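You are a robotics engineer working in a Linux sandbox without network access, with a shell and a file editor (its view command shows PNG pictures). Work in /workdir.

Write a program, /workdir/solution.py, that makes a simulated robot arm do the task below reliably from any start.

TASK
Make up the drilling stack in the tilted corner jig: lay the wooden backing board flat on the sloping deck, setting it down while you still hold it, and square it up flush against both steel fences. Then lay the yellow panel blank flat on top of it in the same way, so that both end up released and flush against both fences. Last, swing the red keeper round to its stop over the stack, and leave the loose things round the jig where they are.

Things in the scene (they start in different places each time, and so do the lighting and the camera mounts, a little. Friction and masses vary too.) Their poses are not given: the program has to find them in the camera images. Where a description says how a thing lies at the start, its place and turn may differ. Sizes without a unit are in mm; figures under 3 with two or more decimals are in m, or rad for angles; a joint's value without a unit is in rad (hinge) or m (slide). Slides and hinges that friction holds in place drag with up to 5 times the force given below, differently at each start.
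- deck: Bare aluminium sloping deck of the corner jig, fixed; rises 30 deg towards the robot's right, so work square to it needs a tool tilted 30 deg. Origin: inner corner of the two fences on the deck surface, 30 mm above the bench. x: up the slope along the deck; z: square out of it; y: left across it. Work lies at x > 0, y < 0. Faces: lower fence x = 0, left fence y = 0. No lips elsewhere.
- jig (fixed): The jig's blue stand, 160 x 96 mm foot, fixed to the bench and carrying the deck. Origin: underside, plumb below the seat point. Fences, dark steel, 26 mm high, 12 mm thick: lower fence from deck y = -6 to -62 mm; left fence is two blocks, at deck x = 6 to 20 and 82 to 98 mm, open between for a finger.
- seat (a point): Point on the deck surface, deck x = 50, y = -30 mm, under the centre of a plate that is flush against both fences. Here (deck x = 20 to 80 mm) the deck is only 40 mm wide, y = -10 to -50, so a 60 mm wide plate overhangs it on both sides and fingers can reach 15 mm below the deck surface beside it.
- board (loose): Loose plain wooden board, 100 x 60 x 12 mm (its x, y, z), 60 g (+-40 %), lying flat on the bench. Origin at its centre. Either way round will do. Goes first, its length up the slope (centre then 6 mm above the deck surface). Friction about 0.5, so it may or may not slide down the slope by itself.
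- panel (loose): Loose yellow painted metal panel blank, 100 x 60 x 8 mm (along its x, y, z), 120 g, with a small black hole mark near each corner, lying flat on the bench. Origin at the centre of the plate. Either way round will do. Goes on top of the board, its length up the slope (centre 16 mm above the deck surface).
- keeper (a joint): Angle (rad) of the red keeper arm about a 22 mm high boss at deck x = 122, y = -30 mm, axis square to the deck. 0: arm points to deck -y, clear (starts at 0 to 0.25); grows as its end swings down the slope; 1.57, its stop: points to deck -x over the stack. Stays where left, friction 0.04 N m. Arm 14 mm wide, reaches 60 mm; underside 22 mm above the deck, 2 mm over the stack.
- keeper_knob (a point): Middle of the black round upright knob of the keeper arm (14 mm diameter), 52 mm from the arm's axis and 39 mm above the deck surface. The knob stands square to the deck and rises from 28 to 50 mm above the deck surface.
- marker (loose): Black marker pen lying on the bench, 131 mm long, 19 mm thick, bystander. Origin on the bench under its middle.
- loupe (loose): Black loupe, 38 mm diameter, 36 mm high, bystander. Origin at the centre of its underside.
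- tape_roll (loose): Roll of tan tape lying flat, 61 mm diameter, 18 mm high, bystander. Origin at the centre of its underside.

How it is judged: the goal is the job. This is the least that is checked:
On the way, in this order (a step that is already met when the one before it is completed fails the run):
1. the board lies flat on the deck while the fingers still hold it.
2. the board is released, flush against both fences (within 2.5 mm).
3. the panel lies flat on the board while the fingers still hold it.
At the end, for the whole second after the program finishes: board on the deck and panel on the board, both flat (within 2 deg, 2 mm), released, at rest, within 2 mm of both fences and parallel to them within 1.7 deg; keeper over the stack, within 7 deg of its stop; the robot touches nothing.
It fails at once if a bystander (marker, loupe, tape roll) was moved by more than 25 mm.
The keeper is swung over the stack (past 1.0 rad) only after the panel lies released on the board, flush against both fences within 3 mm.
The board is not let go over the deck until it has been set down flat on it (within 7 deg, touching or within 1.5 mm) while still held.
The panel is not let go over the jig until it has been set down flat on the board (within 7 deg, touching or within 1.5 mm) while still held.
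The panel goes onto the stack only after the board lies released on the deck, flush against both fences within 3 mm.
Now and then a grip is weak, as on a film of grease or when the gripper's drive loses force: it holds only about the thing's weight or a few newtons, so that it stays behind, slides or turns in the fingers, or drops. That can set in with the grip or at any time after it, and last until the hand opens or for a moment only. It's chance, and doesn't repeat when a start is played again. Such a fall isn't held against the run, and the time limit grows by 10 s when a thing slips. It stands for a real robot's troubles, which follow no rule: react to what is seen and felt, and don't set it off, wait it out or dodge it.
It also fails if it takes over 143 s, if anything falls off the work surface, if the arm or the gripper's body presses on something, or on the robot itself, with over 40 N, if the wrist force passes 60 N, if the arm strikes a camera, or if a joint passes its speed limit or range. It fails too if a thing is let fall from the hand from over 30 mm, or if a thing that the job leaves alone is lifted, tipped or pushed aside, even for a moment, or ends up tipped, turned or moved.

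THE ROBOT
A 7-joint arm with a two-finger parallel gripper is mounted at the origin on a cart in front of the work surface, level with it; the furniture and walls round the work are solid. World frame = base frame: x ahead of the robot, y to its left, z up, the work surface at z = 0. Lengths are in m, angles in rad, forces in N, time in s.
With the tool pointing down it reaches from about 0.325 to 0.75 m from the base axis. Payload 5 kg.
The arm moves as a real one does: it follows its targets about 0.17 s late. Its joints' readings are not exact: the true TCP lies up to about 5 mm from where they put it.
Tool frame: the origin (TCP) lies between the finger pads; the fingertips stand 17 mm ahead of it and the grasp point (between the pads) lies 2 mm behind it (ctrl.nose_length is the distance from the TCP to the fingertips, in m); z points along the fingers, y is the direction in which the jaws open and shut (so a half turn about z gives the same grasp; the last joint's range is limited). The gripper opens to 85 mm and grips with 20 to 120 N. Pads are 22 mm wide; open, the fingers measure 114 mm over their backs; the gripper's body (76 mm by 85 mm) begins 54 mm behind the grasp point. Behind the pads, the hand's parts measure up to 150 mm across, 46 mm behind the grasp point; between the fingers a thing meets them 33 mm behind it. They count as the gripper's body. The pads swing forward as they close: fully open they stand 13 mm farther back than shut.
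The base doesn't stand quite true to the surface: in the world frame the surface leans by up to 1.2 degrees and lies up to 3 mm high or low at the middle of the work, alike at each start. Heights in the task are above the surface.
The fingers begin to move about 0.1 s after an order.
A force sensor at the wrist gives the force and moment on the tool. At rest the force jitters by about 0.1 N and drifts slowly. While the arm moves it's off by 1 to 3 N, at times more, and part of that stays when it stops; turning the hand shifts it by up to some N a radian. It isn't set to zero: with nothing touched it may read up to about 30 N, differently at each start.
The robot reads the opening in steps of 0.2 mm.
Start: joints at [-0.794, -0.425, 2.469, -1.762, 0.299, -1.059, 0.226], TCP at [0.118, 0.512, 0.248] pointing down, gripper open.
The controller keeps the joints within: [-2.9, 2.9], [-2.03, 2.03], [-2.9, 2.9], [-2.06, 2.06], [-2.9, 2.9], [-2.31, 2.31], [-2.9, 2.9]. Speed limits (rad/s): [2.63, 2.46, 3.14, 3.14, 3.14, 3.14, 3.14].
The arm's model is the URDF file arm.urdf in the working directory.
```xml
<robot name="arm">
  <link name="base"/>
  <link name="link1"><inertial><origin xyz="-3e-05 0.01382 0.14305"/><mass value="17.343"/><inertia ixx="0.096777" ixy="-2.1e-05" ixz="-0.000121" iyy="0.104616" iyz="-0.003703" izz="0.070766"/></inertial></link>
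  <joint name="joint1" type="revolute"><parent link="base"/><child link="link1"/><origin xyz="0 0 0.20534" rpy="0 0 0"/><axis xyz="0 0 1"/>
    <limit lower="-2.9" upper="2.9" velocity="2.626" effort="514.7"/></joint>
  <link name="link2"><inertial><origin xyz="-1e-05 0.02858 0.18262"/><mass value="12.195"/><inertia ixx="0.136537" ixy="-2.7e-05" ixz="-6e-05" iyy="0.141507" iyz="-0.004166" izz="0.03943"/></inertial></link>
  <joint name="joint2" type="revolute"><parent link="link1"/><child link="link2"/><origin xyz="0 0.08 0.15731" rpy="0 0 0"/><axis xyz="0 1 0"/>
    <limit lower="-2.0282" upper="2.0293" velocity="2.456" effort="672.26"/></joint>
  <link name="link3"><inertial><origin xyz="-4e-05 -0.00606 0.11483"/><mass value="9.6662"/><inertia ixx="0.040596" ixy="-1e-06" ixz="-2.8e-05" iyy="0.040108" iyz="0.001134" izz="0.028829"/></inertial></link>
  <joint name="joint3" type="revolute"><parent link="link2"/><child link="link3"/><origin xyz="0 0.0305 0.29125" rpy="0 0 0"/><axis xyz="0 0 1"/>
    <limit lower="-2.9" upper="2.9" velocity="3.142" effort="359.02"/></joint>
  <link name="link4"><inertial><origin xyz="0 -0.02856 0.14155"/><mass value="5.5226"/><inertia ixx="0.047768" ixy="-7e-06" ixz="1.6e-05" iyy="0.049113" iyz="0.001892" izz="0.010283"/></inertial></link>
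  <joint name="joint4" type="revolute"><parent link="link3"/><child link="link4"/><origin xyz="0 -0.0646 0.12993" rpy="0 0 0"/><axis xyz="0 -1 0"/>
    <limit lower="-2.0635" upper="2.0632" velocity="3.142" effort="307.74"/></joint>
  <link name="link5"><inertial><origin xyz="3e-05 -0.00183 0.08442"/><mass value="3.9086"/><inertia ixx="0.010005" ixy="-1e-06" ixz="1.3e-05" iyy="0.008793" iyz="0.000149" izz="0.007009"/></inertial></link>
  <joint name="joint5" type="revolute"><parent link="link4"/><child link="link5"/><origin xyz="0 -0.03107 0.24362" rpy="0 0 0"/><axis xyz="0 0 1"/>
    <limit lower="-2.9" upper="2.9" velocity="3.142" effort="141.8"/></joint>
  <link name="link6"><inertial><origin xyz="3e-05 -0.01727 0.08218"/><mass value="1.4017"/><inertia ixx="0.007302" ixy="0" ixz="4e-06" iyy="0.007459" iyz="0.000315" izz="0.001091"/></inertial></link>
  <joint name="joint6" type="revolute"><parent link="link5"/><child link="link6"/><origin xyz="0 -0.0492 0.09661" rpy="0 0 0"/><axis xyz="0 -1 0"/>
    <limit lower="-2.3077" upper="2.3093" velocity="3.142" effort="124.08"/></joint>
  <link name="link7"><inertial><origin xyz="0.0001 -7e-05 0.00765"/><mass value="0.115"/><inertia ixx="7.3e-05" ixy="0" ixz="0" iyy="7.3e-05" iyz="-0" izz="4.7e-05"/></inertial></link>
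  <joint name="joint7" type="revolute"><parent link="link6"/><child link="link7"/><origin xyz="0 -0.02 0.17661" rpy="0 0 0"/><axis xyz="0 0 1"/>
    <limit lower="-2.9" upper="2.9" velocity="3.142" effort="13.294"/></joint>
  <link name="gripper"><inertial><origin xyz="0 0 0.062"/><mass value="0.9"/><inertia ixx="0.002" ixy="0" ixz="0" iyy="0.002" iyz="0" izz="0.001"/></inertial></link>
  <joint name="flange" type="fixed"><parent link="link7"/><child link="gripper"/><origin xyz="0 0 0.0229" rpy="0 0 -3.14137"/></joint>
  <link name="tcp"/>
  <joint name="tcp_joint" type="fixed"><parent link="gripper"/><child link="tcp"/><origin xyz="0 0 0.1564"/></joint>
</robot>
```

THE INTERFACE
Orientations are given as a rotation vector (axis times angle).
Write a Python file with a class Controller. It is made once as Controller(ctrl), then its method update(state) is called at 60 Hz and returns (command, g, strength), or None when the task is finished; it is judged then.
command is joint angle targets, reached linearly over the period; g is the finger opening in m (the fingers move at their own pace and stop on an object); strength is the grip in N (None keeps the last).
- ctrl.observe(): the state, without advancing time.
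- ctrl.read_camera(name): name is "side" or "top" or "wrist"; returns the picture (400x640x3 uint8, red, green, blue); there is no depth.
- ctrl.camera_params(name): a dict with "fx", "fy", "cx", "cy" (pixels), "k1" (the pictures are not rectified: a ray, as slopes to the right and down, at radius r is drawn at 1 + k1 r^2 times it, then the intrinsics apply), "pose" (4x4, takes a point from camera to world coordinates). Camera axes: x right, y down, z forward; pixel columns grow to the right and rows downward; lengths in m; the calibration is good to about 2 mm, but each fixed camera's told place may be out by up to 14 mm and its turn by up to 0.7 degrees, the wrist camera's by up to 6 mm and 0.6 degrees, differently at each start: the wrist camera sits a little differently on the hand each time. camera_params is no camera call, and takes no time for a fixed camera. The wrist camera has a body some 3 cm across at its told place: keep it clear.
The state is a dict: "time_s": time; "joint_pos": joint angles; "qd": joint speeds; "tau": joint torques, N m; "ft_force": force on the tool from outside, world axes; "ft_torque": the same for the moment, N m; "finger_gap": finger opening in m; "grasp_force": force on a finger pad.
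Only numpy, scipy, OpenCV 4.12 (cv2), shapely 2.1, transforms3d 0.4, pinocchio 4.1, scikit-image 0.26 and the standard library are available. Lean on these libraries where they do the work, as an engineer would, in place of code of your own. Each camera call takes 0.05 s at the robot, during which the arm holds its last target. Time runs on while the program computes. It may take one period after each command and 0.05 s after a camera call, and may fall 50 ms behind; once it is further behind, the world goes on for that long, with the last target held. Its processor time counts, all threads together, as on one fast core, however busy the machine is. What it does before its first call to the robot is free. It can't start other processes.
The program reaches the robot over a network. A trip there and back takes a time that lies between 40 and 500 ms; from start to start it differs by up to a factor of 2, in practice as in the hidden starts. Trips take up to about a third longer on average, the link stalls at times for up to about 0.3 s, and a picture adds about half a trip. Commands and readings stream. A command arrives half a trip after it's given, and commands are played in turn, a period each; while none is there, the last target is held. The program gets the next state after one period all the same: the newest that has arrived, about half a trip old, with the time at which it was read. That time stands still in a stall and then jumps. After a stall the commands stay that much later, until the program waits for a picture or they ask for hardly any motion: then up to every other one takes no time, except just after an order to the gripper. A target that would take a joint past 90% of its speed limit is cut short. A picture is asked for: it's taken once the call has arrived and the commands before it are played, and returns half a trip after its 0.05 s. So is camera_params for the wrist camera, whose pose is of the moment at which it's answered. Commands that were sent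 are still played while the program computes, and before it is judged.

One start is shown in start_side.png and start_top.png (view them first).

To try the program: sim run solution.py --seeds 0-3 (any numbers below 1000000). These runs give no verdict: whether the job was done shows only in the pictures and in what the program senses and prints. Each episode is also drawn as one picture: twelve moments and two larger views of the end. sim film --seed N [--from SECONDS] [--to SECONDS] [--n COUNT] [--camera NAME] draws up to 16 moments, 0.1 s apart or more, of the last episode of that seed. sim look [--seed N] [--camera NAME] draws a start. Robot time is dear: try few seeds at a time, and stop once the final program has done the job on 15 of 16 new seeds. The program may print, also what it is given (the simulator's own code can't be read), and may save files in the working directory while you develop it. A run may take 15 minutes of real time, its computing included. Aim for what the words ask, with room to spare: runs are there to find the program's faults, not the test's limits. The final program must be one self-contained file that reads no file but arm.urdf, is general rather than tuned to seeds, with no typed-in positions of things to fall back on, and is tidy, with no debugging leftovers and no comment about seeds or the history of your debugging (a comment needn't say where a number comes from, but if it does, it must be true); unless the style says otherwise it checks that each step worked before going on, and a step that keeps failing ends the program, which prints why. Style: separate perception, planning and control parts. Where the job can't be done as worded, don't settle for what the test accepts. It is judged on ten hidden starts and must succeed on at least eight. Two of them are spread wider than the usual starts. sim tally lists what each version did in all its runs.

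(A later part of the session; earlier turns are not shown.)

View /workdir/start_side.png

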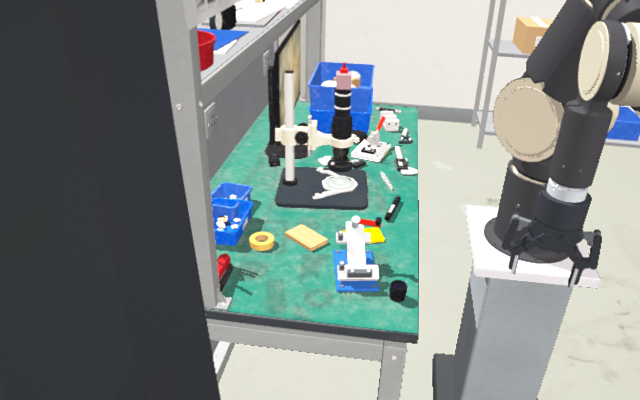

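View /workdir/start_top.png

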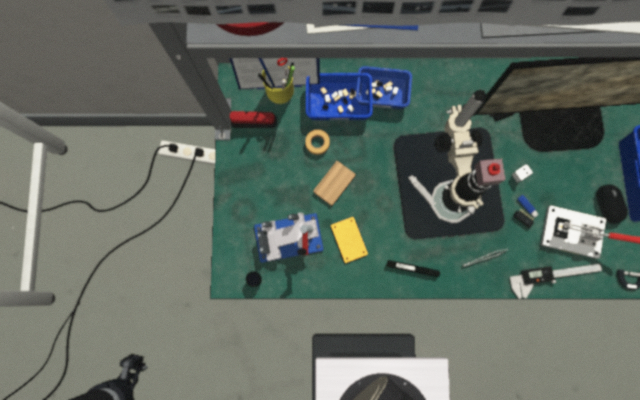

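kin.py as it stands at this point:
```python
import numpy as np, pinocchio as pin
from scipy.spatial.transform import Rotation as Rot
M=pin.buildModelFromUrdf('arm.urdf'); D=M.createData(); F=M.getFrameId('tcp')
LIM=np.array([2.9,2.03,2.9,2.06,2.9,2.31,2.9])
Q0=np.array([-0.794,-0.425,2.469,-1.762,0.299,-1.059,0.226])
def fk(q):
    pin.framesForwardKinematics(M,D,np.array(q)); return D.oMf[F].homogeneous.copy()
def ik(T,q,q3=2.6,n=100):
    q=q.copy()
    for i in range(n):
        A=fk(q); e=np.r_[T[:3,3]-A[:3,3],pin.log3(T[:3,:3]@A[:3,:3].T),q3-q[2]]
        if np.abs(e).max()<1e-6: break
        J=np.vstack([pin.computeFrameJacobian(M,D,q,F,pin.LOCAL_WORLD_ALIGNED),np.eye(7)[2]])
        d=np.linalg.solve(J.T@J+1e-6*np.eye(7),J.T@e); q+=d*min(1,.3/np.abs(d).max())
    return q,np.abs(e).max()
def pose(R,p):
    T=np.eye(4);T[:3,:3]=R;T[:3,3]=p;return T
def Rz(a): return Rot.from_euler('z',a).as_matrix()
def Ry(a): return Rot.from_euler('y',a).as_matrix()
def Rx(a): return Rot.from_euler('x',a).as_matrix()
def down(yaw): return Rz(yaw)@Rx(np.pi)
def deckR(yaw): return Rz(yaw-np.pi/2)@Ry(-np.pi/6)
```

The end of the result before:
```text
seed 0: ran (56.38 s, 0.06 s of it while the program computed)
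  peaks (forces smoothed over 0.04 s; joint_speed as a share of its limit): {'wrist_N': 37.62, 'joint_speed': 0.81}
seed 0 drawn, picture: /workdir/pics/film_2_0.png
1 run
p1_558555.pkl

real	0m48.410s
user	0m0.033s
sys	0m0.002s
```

```bash
cd /workdir; cat > t2.py <<'E'
from kin import *
import pickle,cv2
np.set_printoptions(precision=4,suppress=True,linewidth=170)
log,sh=pickle.load(open('d/p1_558555.pkl','rb'))
ims=[]
for s in sh[2:]:
    im=s['im'][...,::-1].copy();cv2.putText(im,s['name'],(5,20),0,.7,(0,255,255),2);ims.append(im)
    print(s['name'],(np.linalg.inv(fk(s['st']['joint_pos']))@s['par']['pose'])[:3,3],(s['st']['joint_pos']-s['q'])*1e3,s['st']['ft_force'],s['st']['finger_gap'])
while len(ims)%3: ims.append(ims[0]*0)
cv2.imwrite('m.png',np.vstack([np.hstack(ims[i:i+3]) for i in range(0,len(ims),3)]))
L=[l for l in log if l[3] in('touch','up')]
k=[i for i,l in enumerate(L) if l[3]=='up'][0]
for l in L[k-200:k+100:6]: print('%.2f'%l[0]['time_s'],fk(l[1])[:3,3]*1e3,fk(l[0]['joint_pos'])[:3,3]*1e3,l[0]['ft_force'])
E
python t2.py
```

View /workdir/m.png

```text
start [ 0.0795 -0.0157 -0.1264] [ 0.0004  0.0008 -0.0024 -0.0002 -0.001   0.0017 -0.0021] [ 3.2931  5.7059 -9.5573] 0.084968
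over [ 0.0795 -0.0157 -0.1264] [-0.0434  0.0134  0.0538 -0.0134  0.0014 -0.0058 -0.0007] [ 3.8129  5.4839 -9.7226] 0.084968
v0 [ 0.0798 -0.015  -0.1265] [ 1.2831  0.9182 -0.0695 -0.1753  0.0246  0.0474  0.0058] [ 3.0622  5.0447 -9.8231] 0.084968
v1 [ 0.0795 -0.0157 -0.1264] [-0.1471 -0.0347  0.0745 -0.0056 -0.1351  0.0016  0.017 ] [ 3.0393  4.675  -9.4395] 0.084968
t10 [ 0.0796 -0.0157 -0.127 ] [ 0.3823  3.1178 -0.5338 -0.0739  0.1465  0.1078  0.0085] [ 2.3916  4.5236 -9.5183] 0.084968
t6 [ 0.0795 -0.0157 -0.1264] [ 0.155  -0.068   0.0809  0.0418 -0.0117 -0.0162  0.0189] [ 2.8761  4.3612 -9.2091] 0.084968
tl [ 0.0791 -0.0153 -0.1262] [ -0.7582  -1.1885   0.0972   0.2581   0.123   -0.0287 -66.9312] [ 2.7823  4.6933 -9.5412] 0.084968
tr [ 0.08   -0.0155 -0.1271] [ 0.3174  1.5149 -0.1642  0.0105 -0.0839  0.0976  0.3463] [ 3.147   5.0468 -9.2121] 0.084968
tq [ 0.0795 -0.0157 -0.1262] [ 0.0807 -0.2915  0.1338  0.0439 -0.0085 -0.0487 -0.012 ] [ 3.4162  5.1709 -9.6823] 0.084968
tb [ 0.0795 -0.0157 -0.1264] [ 0.0817  0.0253  0.0007  0.0104 -0.0011 -0.0049 -0.0189] [ 2.6986  5.6807 -9.8083] 0.084968
pa [ 0.0795 -0.0156 -0.1264] [-0.0306  0.0209  0.1597  0.1016 -0.0164 -0.014   0.0157] [ 3.4019  4.8488 -9.3481] 0.084968
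pb [ 0.0795 -0.0157 -0.1265] [-0.0043  1.4535 -0.2053  0.0617 -0.0141 -0.0166  0.0089] [ 3.1332  4.7238 -9.5107] 0.084968
g74 [ 0.0795 -0.0157 -0.1264] [-0.0045  1.3287 -0.0075 -0.0744 -0.0133 -0.0083  0.0033] [ 3.0996  4.4908 -9.4647] 0.07396
g60 [ 0.0795 -0.0157 -0.1264] [-0.0033  1.3276 -0.0074 -0.0761 -0.0143 -0.0067  0.0001] [ 3.0496  4.5916 -9.4243] 0.060028000000000005
g30 [ 0.0795 -0.0157 -0.1264] [-0.0046  1.3312 -0.0051 -0.0729 -0.0156 -0.0073  0.0012] [ 3.1783  4.6136 -9.3902] 0.029928
g0 [ 0.0795 -0.0157 -0.1264] [-0.0037  1.3289 -0.0072 -0.0755 -0.0126 -0.0062  0.0003] [ 3.0352  4.6662 -9.3856] 0.0
board [ 0.0795 -0.0156 -0.1264] [-0.0162  0.111  -0.0327 -0.1652  0.0102  0.0131 -0.0171] [ 3.1856  6.1063 -9.4619] 0.0
45.75 [422.      77.      31.6667] [421.9746  77.1967  32.5828] [ 2.9569  4.7434 -9.5403]
45.86 [422.      77.      31.4667] [421.9578  77.2017  32.342 ] [ 2.9794  4.7887 -9.466 ]
45.96 [422.      77.      31.2667] [421.9616  77.1535  32.1341] [ 3.162   4.8734 -9.6987]
46.03 [422.      77.      31.0667] [421.9814  77.0509  32.0101] [ 3.0098  4.7914 -9.586 ]
46.15 [422.      77.      30.8667] [422.0122  76.9766  31.8016] [ 3.0253  4.7851 -9.3617]
46.25 [422.      77.      30.6667] [422.0045  76.9686  31.608 ] [ 3.0291  4.7705 -9.4724]
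46.35 [422.      77.      30.4667] [422.0069  76.9811  31.4153] [ 2.9333  4.6545 -9.5568]
46.45 [422.      77.      30.2667] [422.0088  76.9881  31.215 ] [ 2.8761  4.7817 -9.6588]
46.56 [422.      77.      30.0667] [422.0066  76.9828  30.9789] [ 3.071   4.5181 -9.5632]
46.66 [422.      77.      29.8667] [421.9929  76.9737  30.768 ] [ 3.0633  4.6701 -9.3805]
46.73 [422.      77.      29.6667] [421.9983  76.9754  30.6376] [ 2.986   4.7089 -9.5943]
46.86 [422.      77.      29.4667] [422.0039  76.9796  30.3778] [ 3.3961  4.6885 -9.3646]
46.96 [422.      77.      29.2667] [422.0071  76.9821  30.1795] [ 3.1209  4.7059 -9.4143]
47.03 [422.      77.      29.0667] [422.0059  76.9783  30.0277] [ 3.1874  4.8664 -9.4997]
47.15 [422.      77.      28.8667] [422.0024  76.98    29.7914] [ 3.1736  4.9441 -9.3691]
47.26 [422.      77.      28.6667] [422.0051  76.9785  29.5752] [ 3.0773  5.0236 -9.3279]
47.35 [422.      77.      28.4667] [422.004   76.9787  29.3924] [ 2.9879  4.9019 -9.2999]
47.45 [422.      77.      28.2667] [422.0037  76.9786  29.1933] [ 3.1043  4.8813 -9.2716]
47.56 [422.      77.      28.0667] [422.0025  76.9784  28.9859] [ 2.9911  4.8338 -8.4845]
47.66 [422.      77.      28.0333] [422.0237  76.9809  28.8801] [0.3971 4.9589 5.4005]
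47.76 [422.      77.      28.0333] [422.0337  76.9762  28.8592] [-0.4967  5.6573  9.548 ]
47.86 [422.      77.      28.0333] [422.0428  76.9738  28.8293] [-1.3177  5.9807 15.5446]
47.96 [422.      77.      28.0333] [422.0616  76.9671  28.7861] [-3.1323  7.189  24.385 ]
48.06 [422.      77.      28.0333] [422.0723  76.9646  28.7706] [-4.0044  7.5458 27.6633]
48.15 [422.      77.      28.0333] [422.0722  76.9664  28.7713] [-4.0524  7.3576 27.5314]
48.26 [422.      77.      28.0333] [422.071   76.9678  28.7716] [-3.9461  7.3307 27.4492]
48.36 [422.      77.      28.0333] [422.0718  76.966   28.7709] [-3.9654  7.2982 27.4709]
48.45 [422.      77.      28.0333] [422.072   76.9667  28.7712] [-3.9588  7.3232 27.3907]
48.56 [422.      77.      28.0333] [422.0704  76.9651  28.7711] [-3.9176  7.3227 27.3463]
48.65 [422.      77.      28.0333] [422.0706  76.9659  28.7714] [-3.9368  7.3761 27.4137]
48.76 [422.      77.      28.0333] [422.0709  76.9659  28.7709] [-3.877   7.3183 27.4045]
48.85 [422.      77.      28.0333] [422.0725  76.9669  28.7718] [-3.9261  7.3639 27.3718]
48.95 [422.      77.      28.0333] [422.0704  76.9679  28.771 ] [-3.8195  7.3742 27.403 ]
49.05 [422.      77.      28.0333] [422.0718  76.9666  28.7713] [-3.9094  7.3961 27.3548]
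49.12 [422.   77.   28.2] [422.0711  76.9678  28.7708] [-3.864   7.3493 27.4823]
49.26 [422.   77.   28.4] [422.071   76.9653  28.7719] [-4.0042  7.3335 27.4461]
49.36 [422.   77.   28.6] [422.0715  76.9676  28.7715] [-3.9612  7.4098 27.4483]
49.43 [422.   77.   28.8] [422.0707  76.9661  28.7711] [-3.9935  7.3305 27.4521]
49.56 [422.  77.  29.] [422.0725  76.9666  28.7716] [-3.9527  7.3926 27.4256]
49.65 [422.   77.   29.2] [422.0689  76.9658  28.7705] [-3.9671  7.4804 27.3996]
49.75 [422.   77.   29.4] [422.0715  76.9665  28.7727] [-3.9253  7.2965 27.4621]
49.84 [422.   77.   29.6] [422.0808  76.9784  28.8035] [-4.2935  6.1781 21.0218]
49.95 [422.   77.   29.8] [422.1203  76.998   28.8597] [-2.6548  3.8961  9.7903]
50.05 [422.  77.  30.] [422.1742  76.9779  28.906 ] [-0.0711  5.2642  1.1472]
50.15 [422.   77.   30.2] [422.2537  76.9482  28.9815] [ 2.6278  5.0021 -7.7134]
50.26 [422.   77.   30.4] [422.4216  76.8     29.1702] [ 3.3059  4.8086 -9.3216]
50.33 [422.   77.   30.6] [422.6076  76.7643  29.4241] [ 3.3749  4.7231 -9.3573]
50.46 [422.   77.   30.8] [422.6438  76.8045  29.9599] [ 3.168   4.9165 -9.5461]
50.56 [422.  77.  31.] [422.6422  76.9053  30.2745] [ 3.259   4.9029 -9.8649]
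50.66 [422.      77.      31.2431] [422.3843  76.9408  30.4134] [ 3.2302  4.9428 -9.5846]
```

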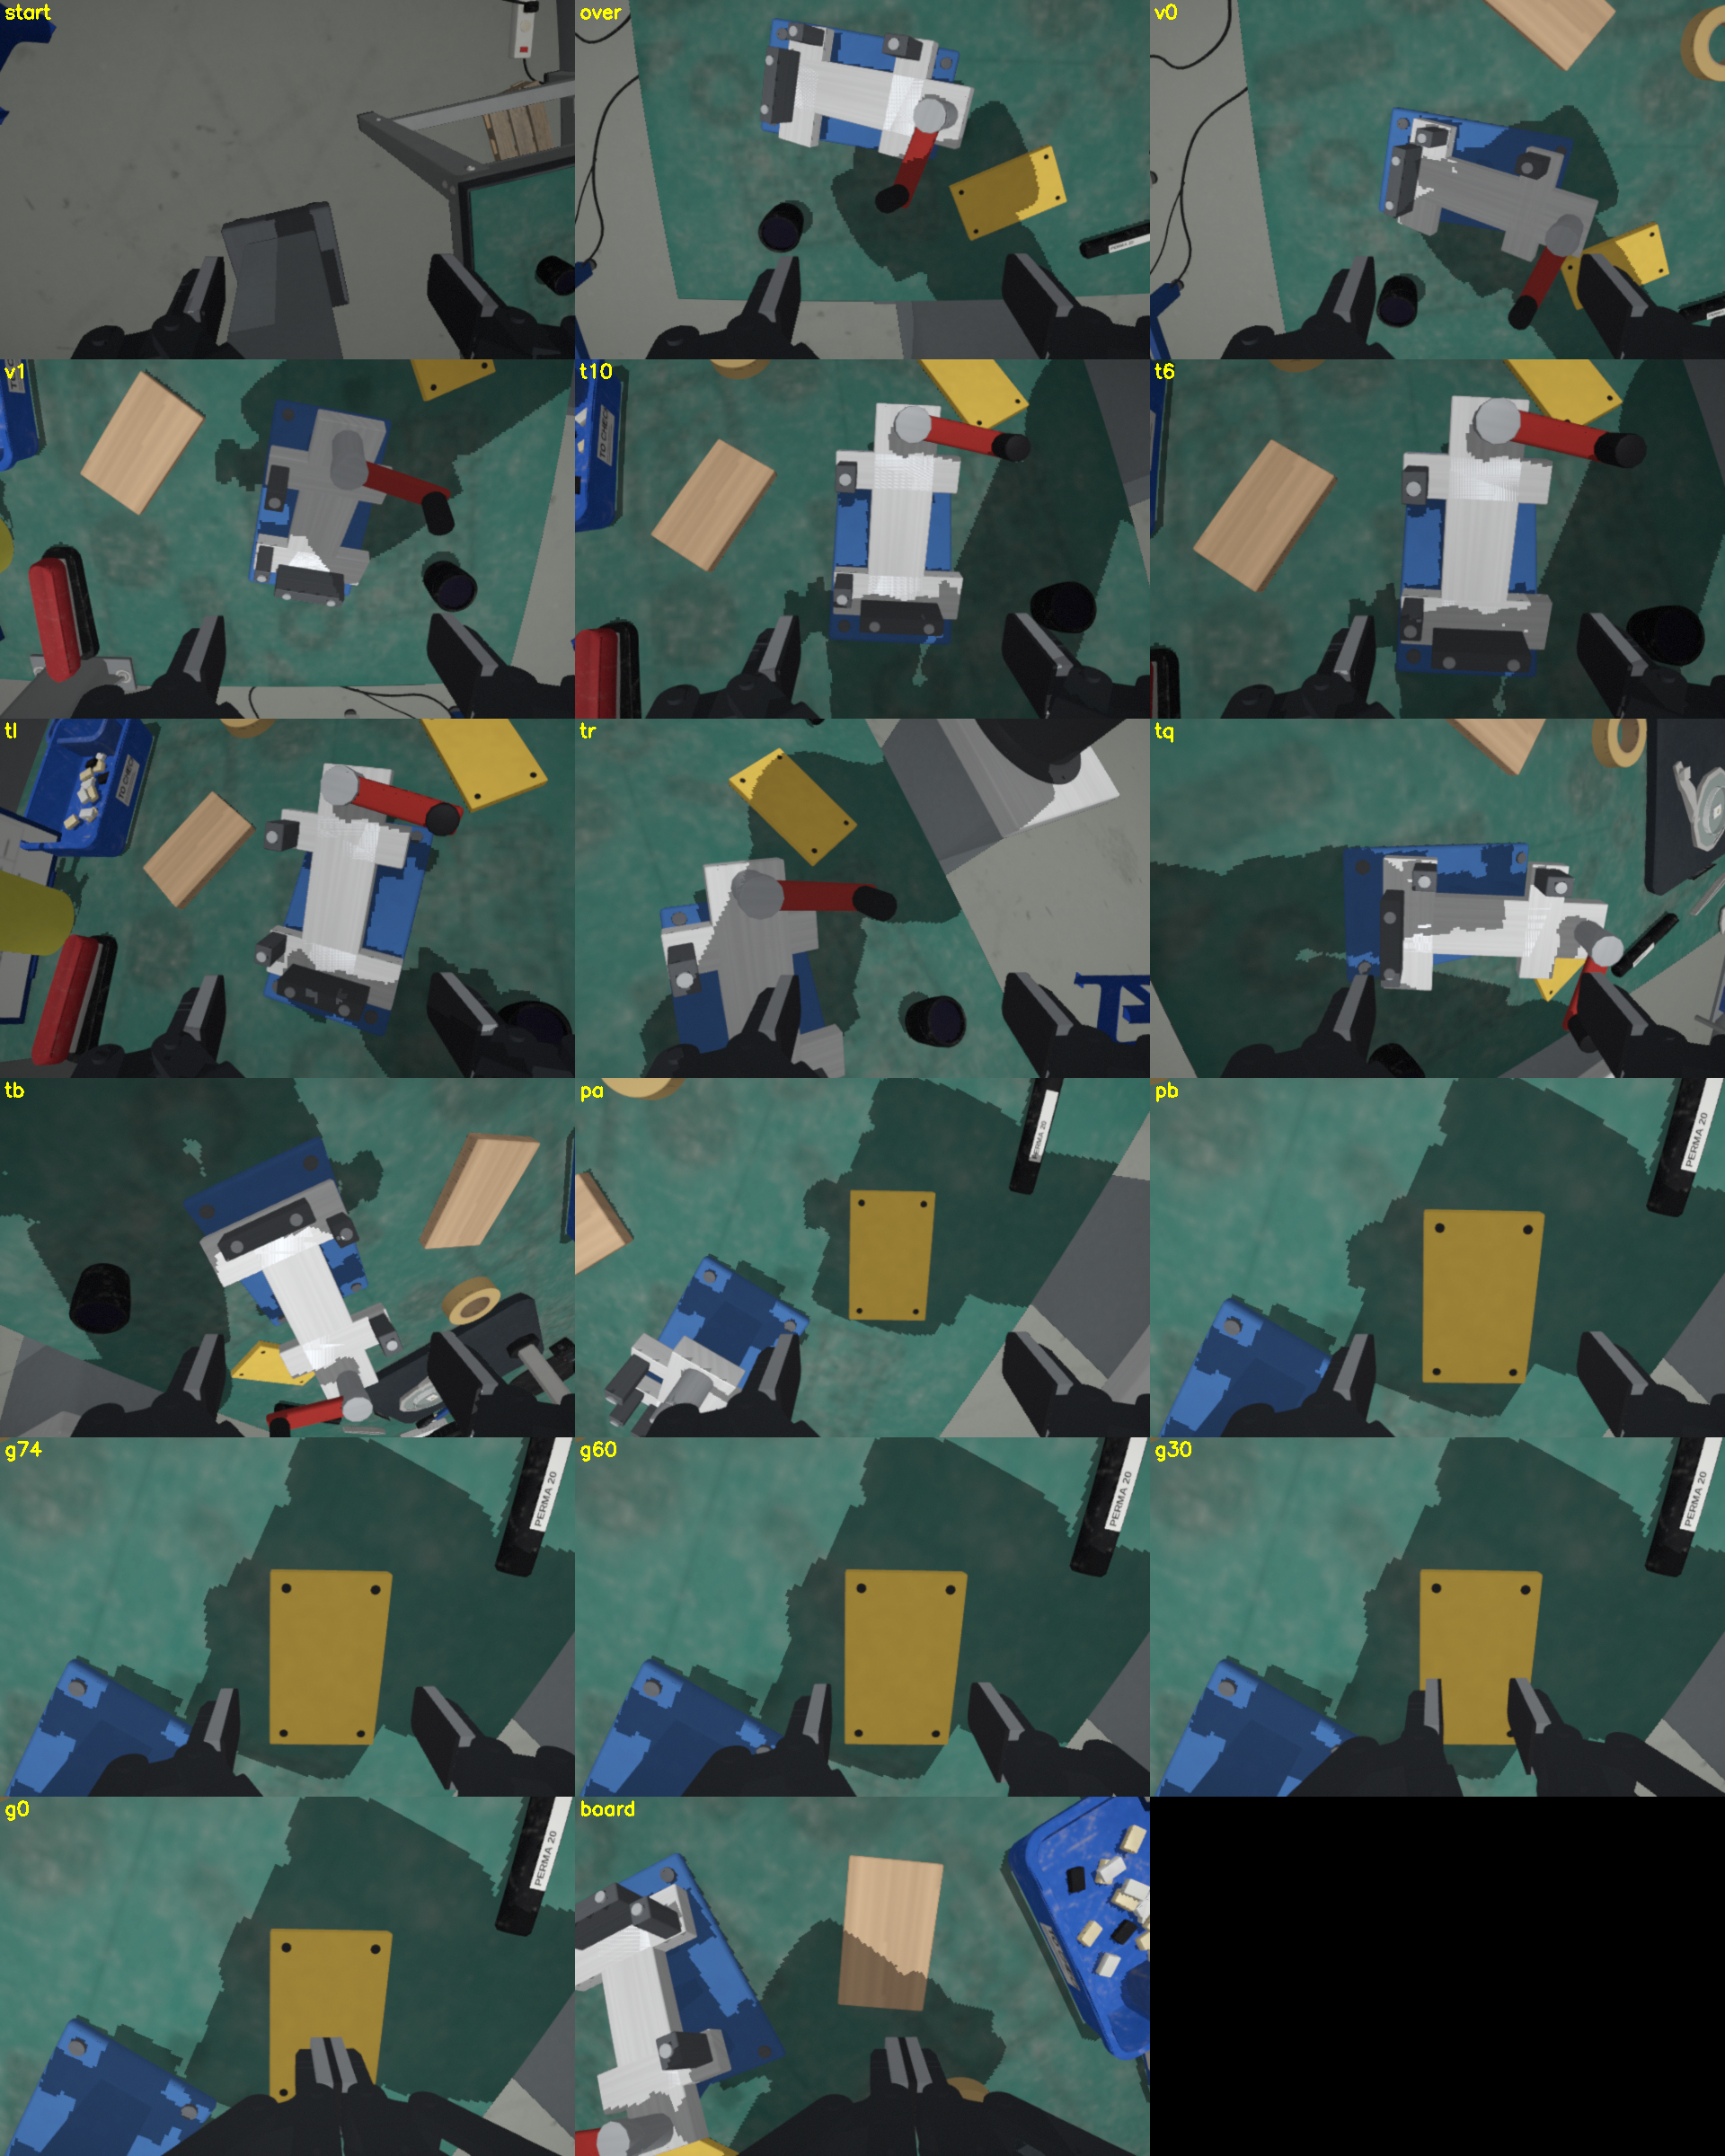

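```bash
cd /workdir; python -c "
import pickle,cv2,numpy as np
log,sh=pickle.load(open('d/p1_558555.pkl','rb'))
S={s['name']:s['im'][...,::-1] for s in sh}
z=lambda n,x,y,w,h,k=3:cv2.resize(S[n][y:y+h,x:x+w],None,fx=k,fy=k,interpolation=cv2.INTER_CUBIC)
cv2.imwrite('m.png',np.vstack([np.hstack([z('t6',260,30,300,330),z('tl',260,30,300,330)]),np.hstack([z('over',180,0,300,250),z('tq',200,110,300,250)])]))
cv2.imwrite('m2.png',np.vstack([np.hstack([z('g60',200,120,360,280,2.5),z('pa',0,120,360,280,2.5)]),np.hstack([z('board',0,0,360,280,2.5),z('g0',200,120,360,280,2.5)])]))
"
```

View /workdir/m.png

View /workdir/m2.png

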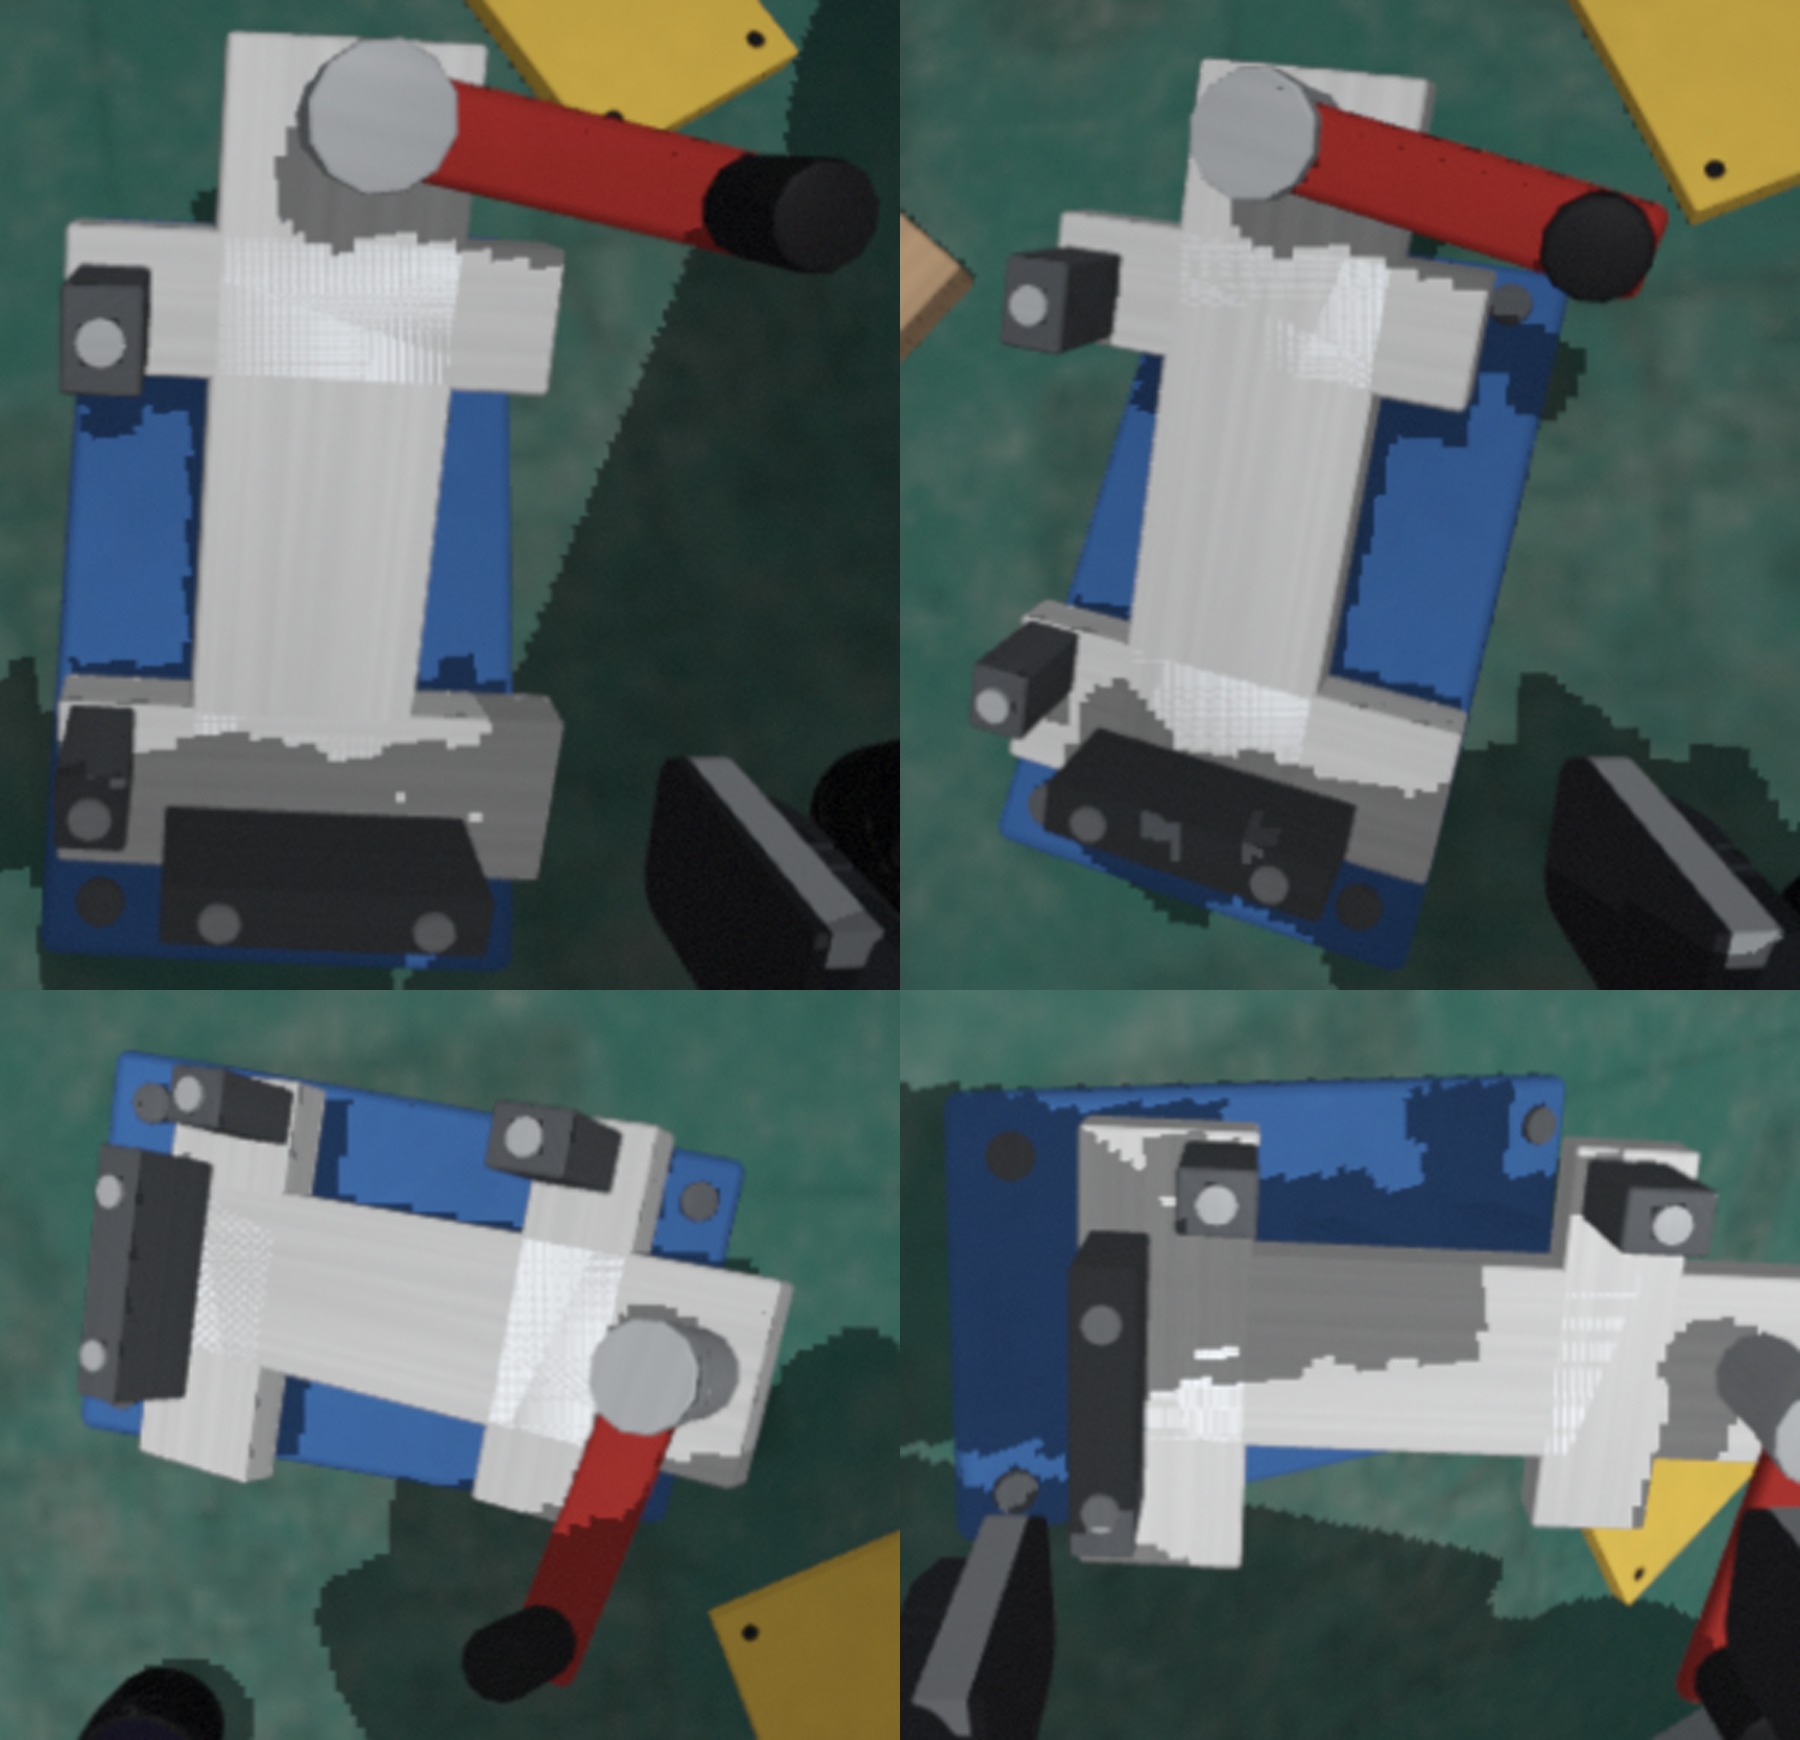

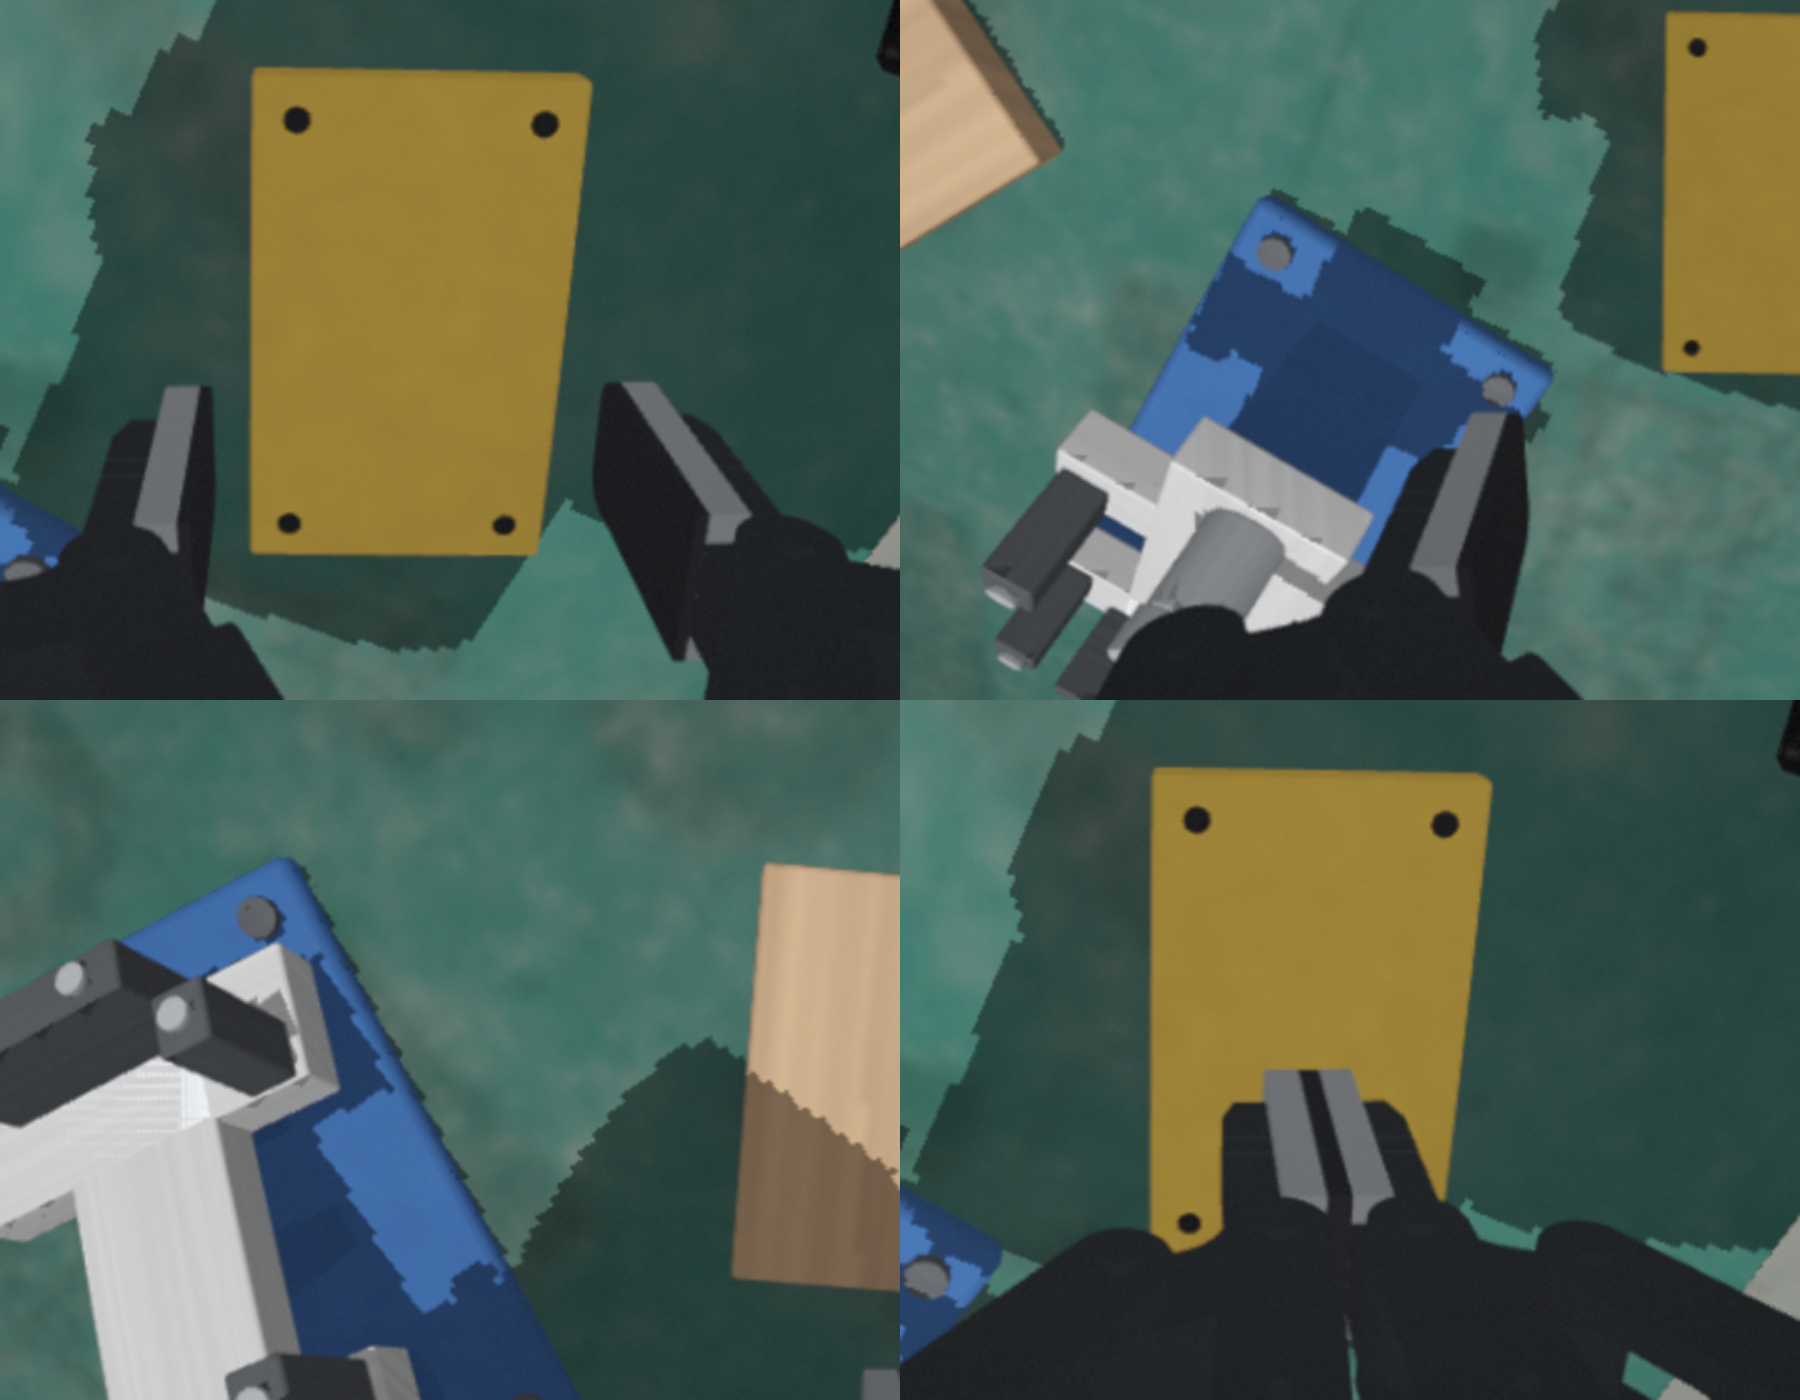

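```bash
cd /workdir; cat > t3.py <<'E'
from kin import *
import pickle,cv2
np.set_printoptions(precision=1,suppress=True,linewidth=170)
log,sh=pickle.load(open('d/p1_558555.pkl','rb'))
S={s['name']:s for s in sh}
p=S['t6']['par'];K=np.array([[p['fx'],0,p['cx']],[0,p['fy'],p['cy']],[0,0,1]]);dist=np.array([p['k1'],0,0,0])
un=lambda uv,o:(np.array(uv,float)+.5)/3-.5+o
pts=[((167,806),(0,-6,0)),((465,820),(0,-62,0)),((160,941),(-12,-6,26)),((487,952),(-12,-62,26)),((62,392),(82,12,26)),((141,395),(82,0,26)),((150,268),(98,0,0)),((72,707),(20,12,0)),((135,709),(20,0,0)),((55,848),(6,12,26)),((126,850),(6,0,26)),((209,378),(80,-10,0)),((451,389),(80,-50,0))]
uv=un([a for a,b in pts],(260,30));X=np.array([b for a,b in pts],float)
ok,r,t=cv2.solvePnP(X,uv,K,dist,flags=cv2.SOLVEPNP_SQPNP);r,t=cv2.solvePnPRefineLM(X,uv,K,dist,r,t)
print(cv2.projectPoints(X,r,t,K,dist)[0][:,0]-uv)
T=pose(cv2.Rodrigues(r)[0],t[:,0]);C=np.linalg.inv(T)
def bp(u,z,ax=2):
    n=cv2.undistortPoints(un([u],(260,30))[None],K,dist)[0,0];d=C[:3,:3]@np.r_[n,1];return C[:3,3]+d*(z-C[ax,3])/d[ax]
for u in [(229,33),(487,46),(68,225),(563,252),(547,393),(58,702),(562,722),(538,879),(57,860)]: print(u,bp(u,0))
for u in [(64,675),(548,696)]: print(u,bp(u,20,0))
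for u in [(100,343),(89,820),(219,924),(434,932)]: print('screw',bp(u,27))
for z in (30,32,34):print('boss',z,bp((384,116),z),bp((384,39),z))
print('knob',bp((826,215),50))
T[:3,3]/=1e3;W=p['pose']@T;np.set_printoptions(precision=4);print(W);np.save('d/W.npy',W)
# shelf & microscope
def ray(n,u):
    p=S[n]['par'];K=np.array([[p['fx'],0,p['cx']],[0,p['fy'],p['cy']],[0,0,1]]);x=cv2.undistortPoints(np.array([[u]],float),K,np.array([p['k1'],0,0,0]))[0,0]
    return p['pose'][:3,3],p['pose'][:3,:3]@np.r_[x,1]
def tri(a,b,ax=[0,1,2]):
    (o,d),(p,e)=ray('side',a),ray('top',b);s=np.linalg.lstsq(np.c_[d,-e][ax],(p-o)[ax],rcond=None)[0];return o+s[0]*d,p+s[1]*e
print('shelf top',tri((200,68),(300,41),[0,2]),'shelf bot',tri((200,92),(300,52),[0,2]))
print('scope',tri((325,62),(501,165)),'pillar',tri((271,72),(486,93)),'post screw',tri((184,105),(186,51)))
E
python t3.py
```

```text
[[-0.3 -0.5]
 [-0.1 -1.4]
 [ 0.   1.3]
 [ 0.6  1.5]
 [-0.6 -0.3]
 [ 0.5 -0.2]
 [ 0.7  0.2]
 [-0.3 -1.4]
 [ 0.7 -1.1]
 [-0.1 -0. ]
 [ 0.5  0.4]
 [-0.3  0.7]
 [-1.4  0.6]]
(229, 33) [134.9 -10.7   0. ]
(487, 46) [134.9 -51.1   0. ]
(68, 225) [104.5  13.9   0. ]
(563, 252) [103.8 -66.8   0. ]
(547, 393) [ 80.4 -67.    0. ]
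(58, 702) [20.  14.4 -0. ]
(562, 722) [ 20.1 -77.7   0. ]
(538, 879) [-13.2 -77.8   0. ]
(57, 860) [-13.1  14.3   0. ]
(64, 675) [ 20.   14.6 -12. ]
(548, 696) [ 20.  -78.3 -11.4]
screw [89.4  6.3 27. ]
screw [12.1  6.4 27. ]
screw [ -6.6 -15.7  27. ]
screw [ -6.7 -51.8  27. ]
boss 30 [122.1 -31.3  30. ] [131.9 -30.5  30. ]
boss 32 [122. -31.  32.] [131.7 -30.2  32. ]
boss 34 [121.9 -30.7  34. ] [131.5 -29.9  34. ]
knob [112.7 -83.6  50. ]
[[-0.1442  0.9868  0.0734  0.5486]
 [-0.8665 -0.1617  0.4722  0.2648]
 [ 0.4779  0.0045  0.8784  0.0329]
 [ 0.      0.      0.      1.    ]]
shelf top (array([0.7548, 0.2095, 0.4444]), array([0.7548, 0.196 , 0.4444])) shelf bot (array([0.7543, 0.2265, 0.3978]), array([0.7543, 0.1975, 0.3978]))
scope (array([ 0.5345, -0.1842,  0.3642]), array([ 0.5414, -0.1838,  0.3656])) pillar (array([ 0.6847, -0.1721,  0.3354]), array([ 0.6941, -0.171 ,  0.3385])) post screw (array([0.7245, 0.4009, 0.428 ]), array([0.7394, 0.4042, 0.4355]))
```

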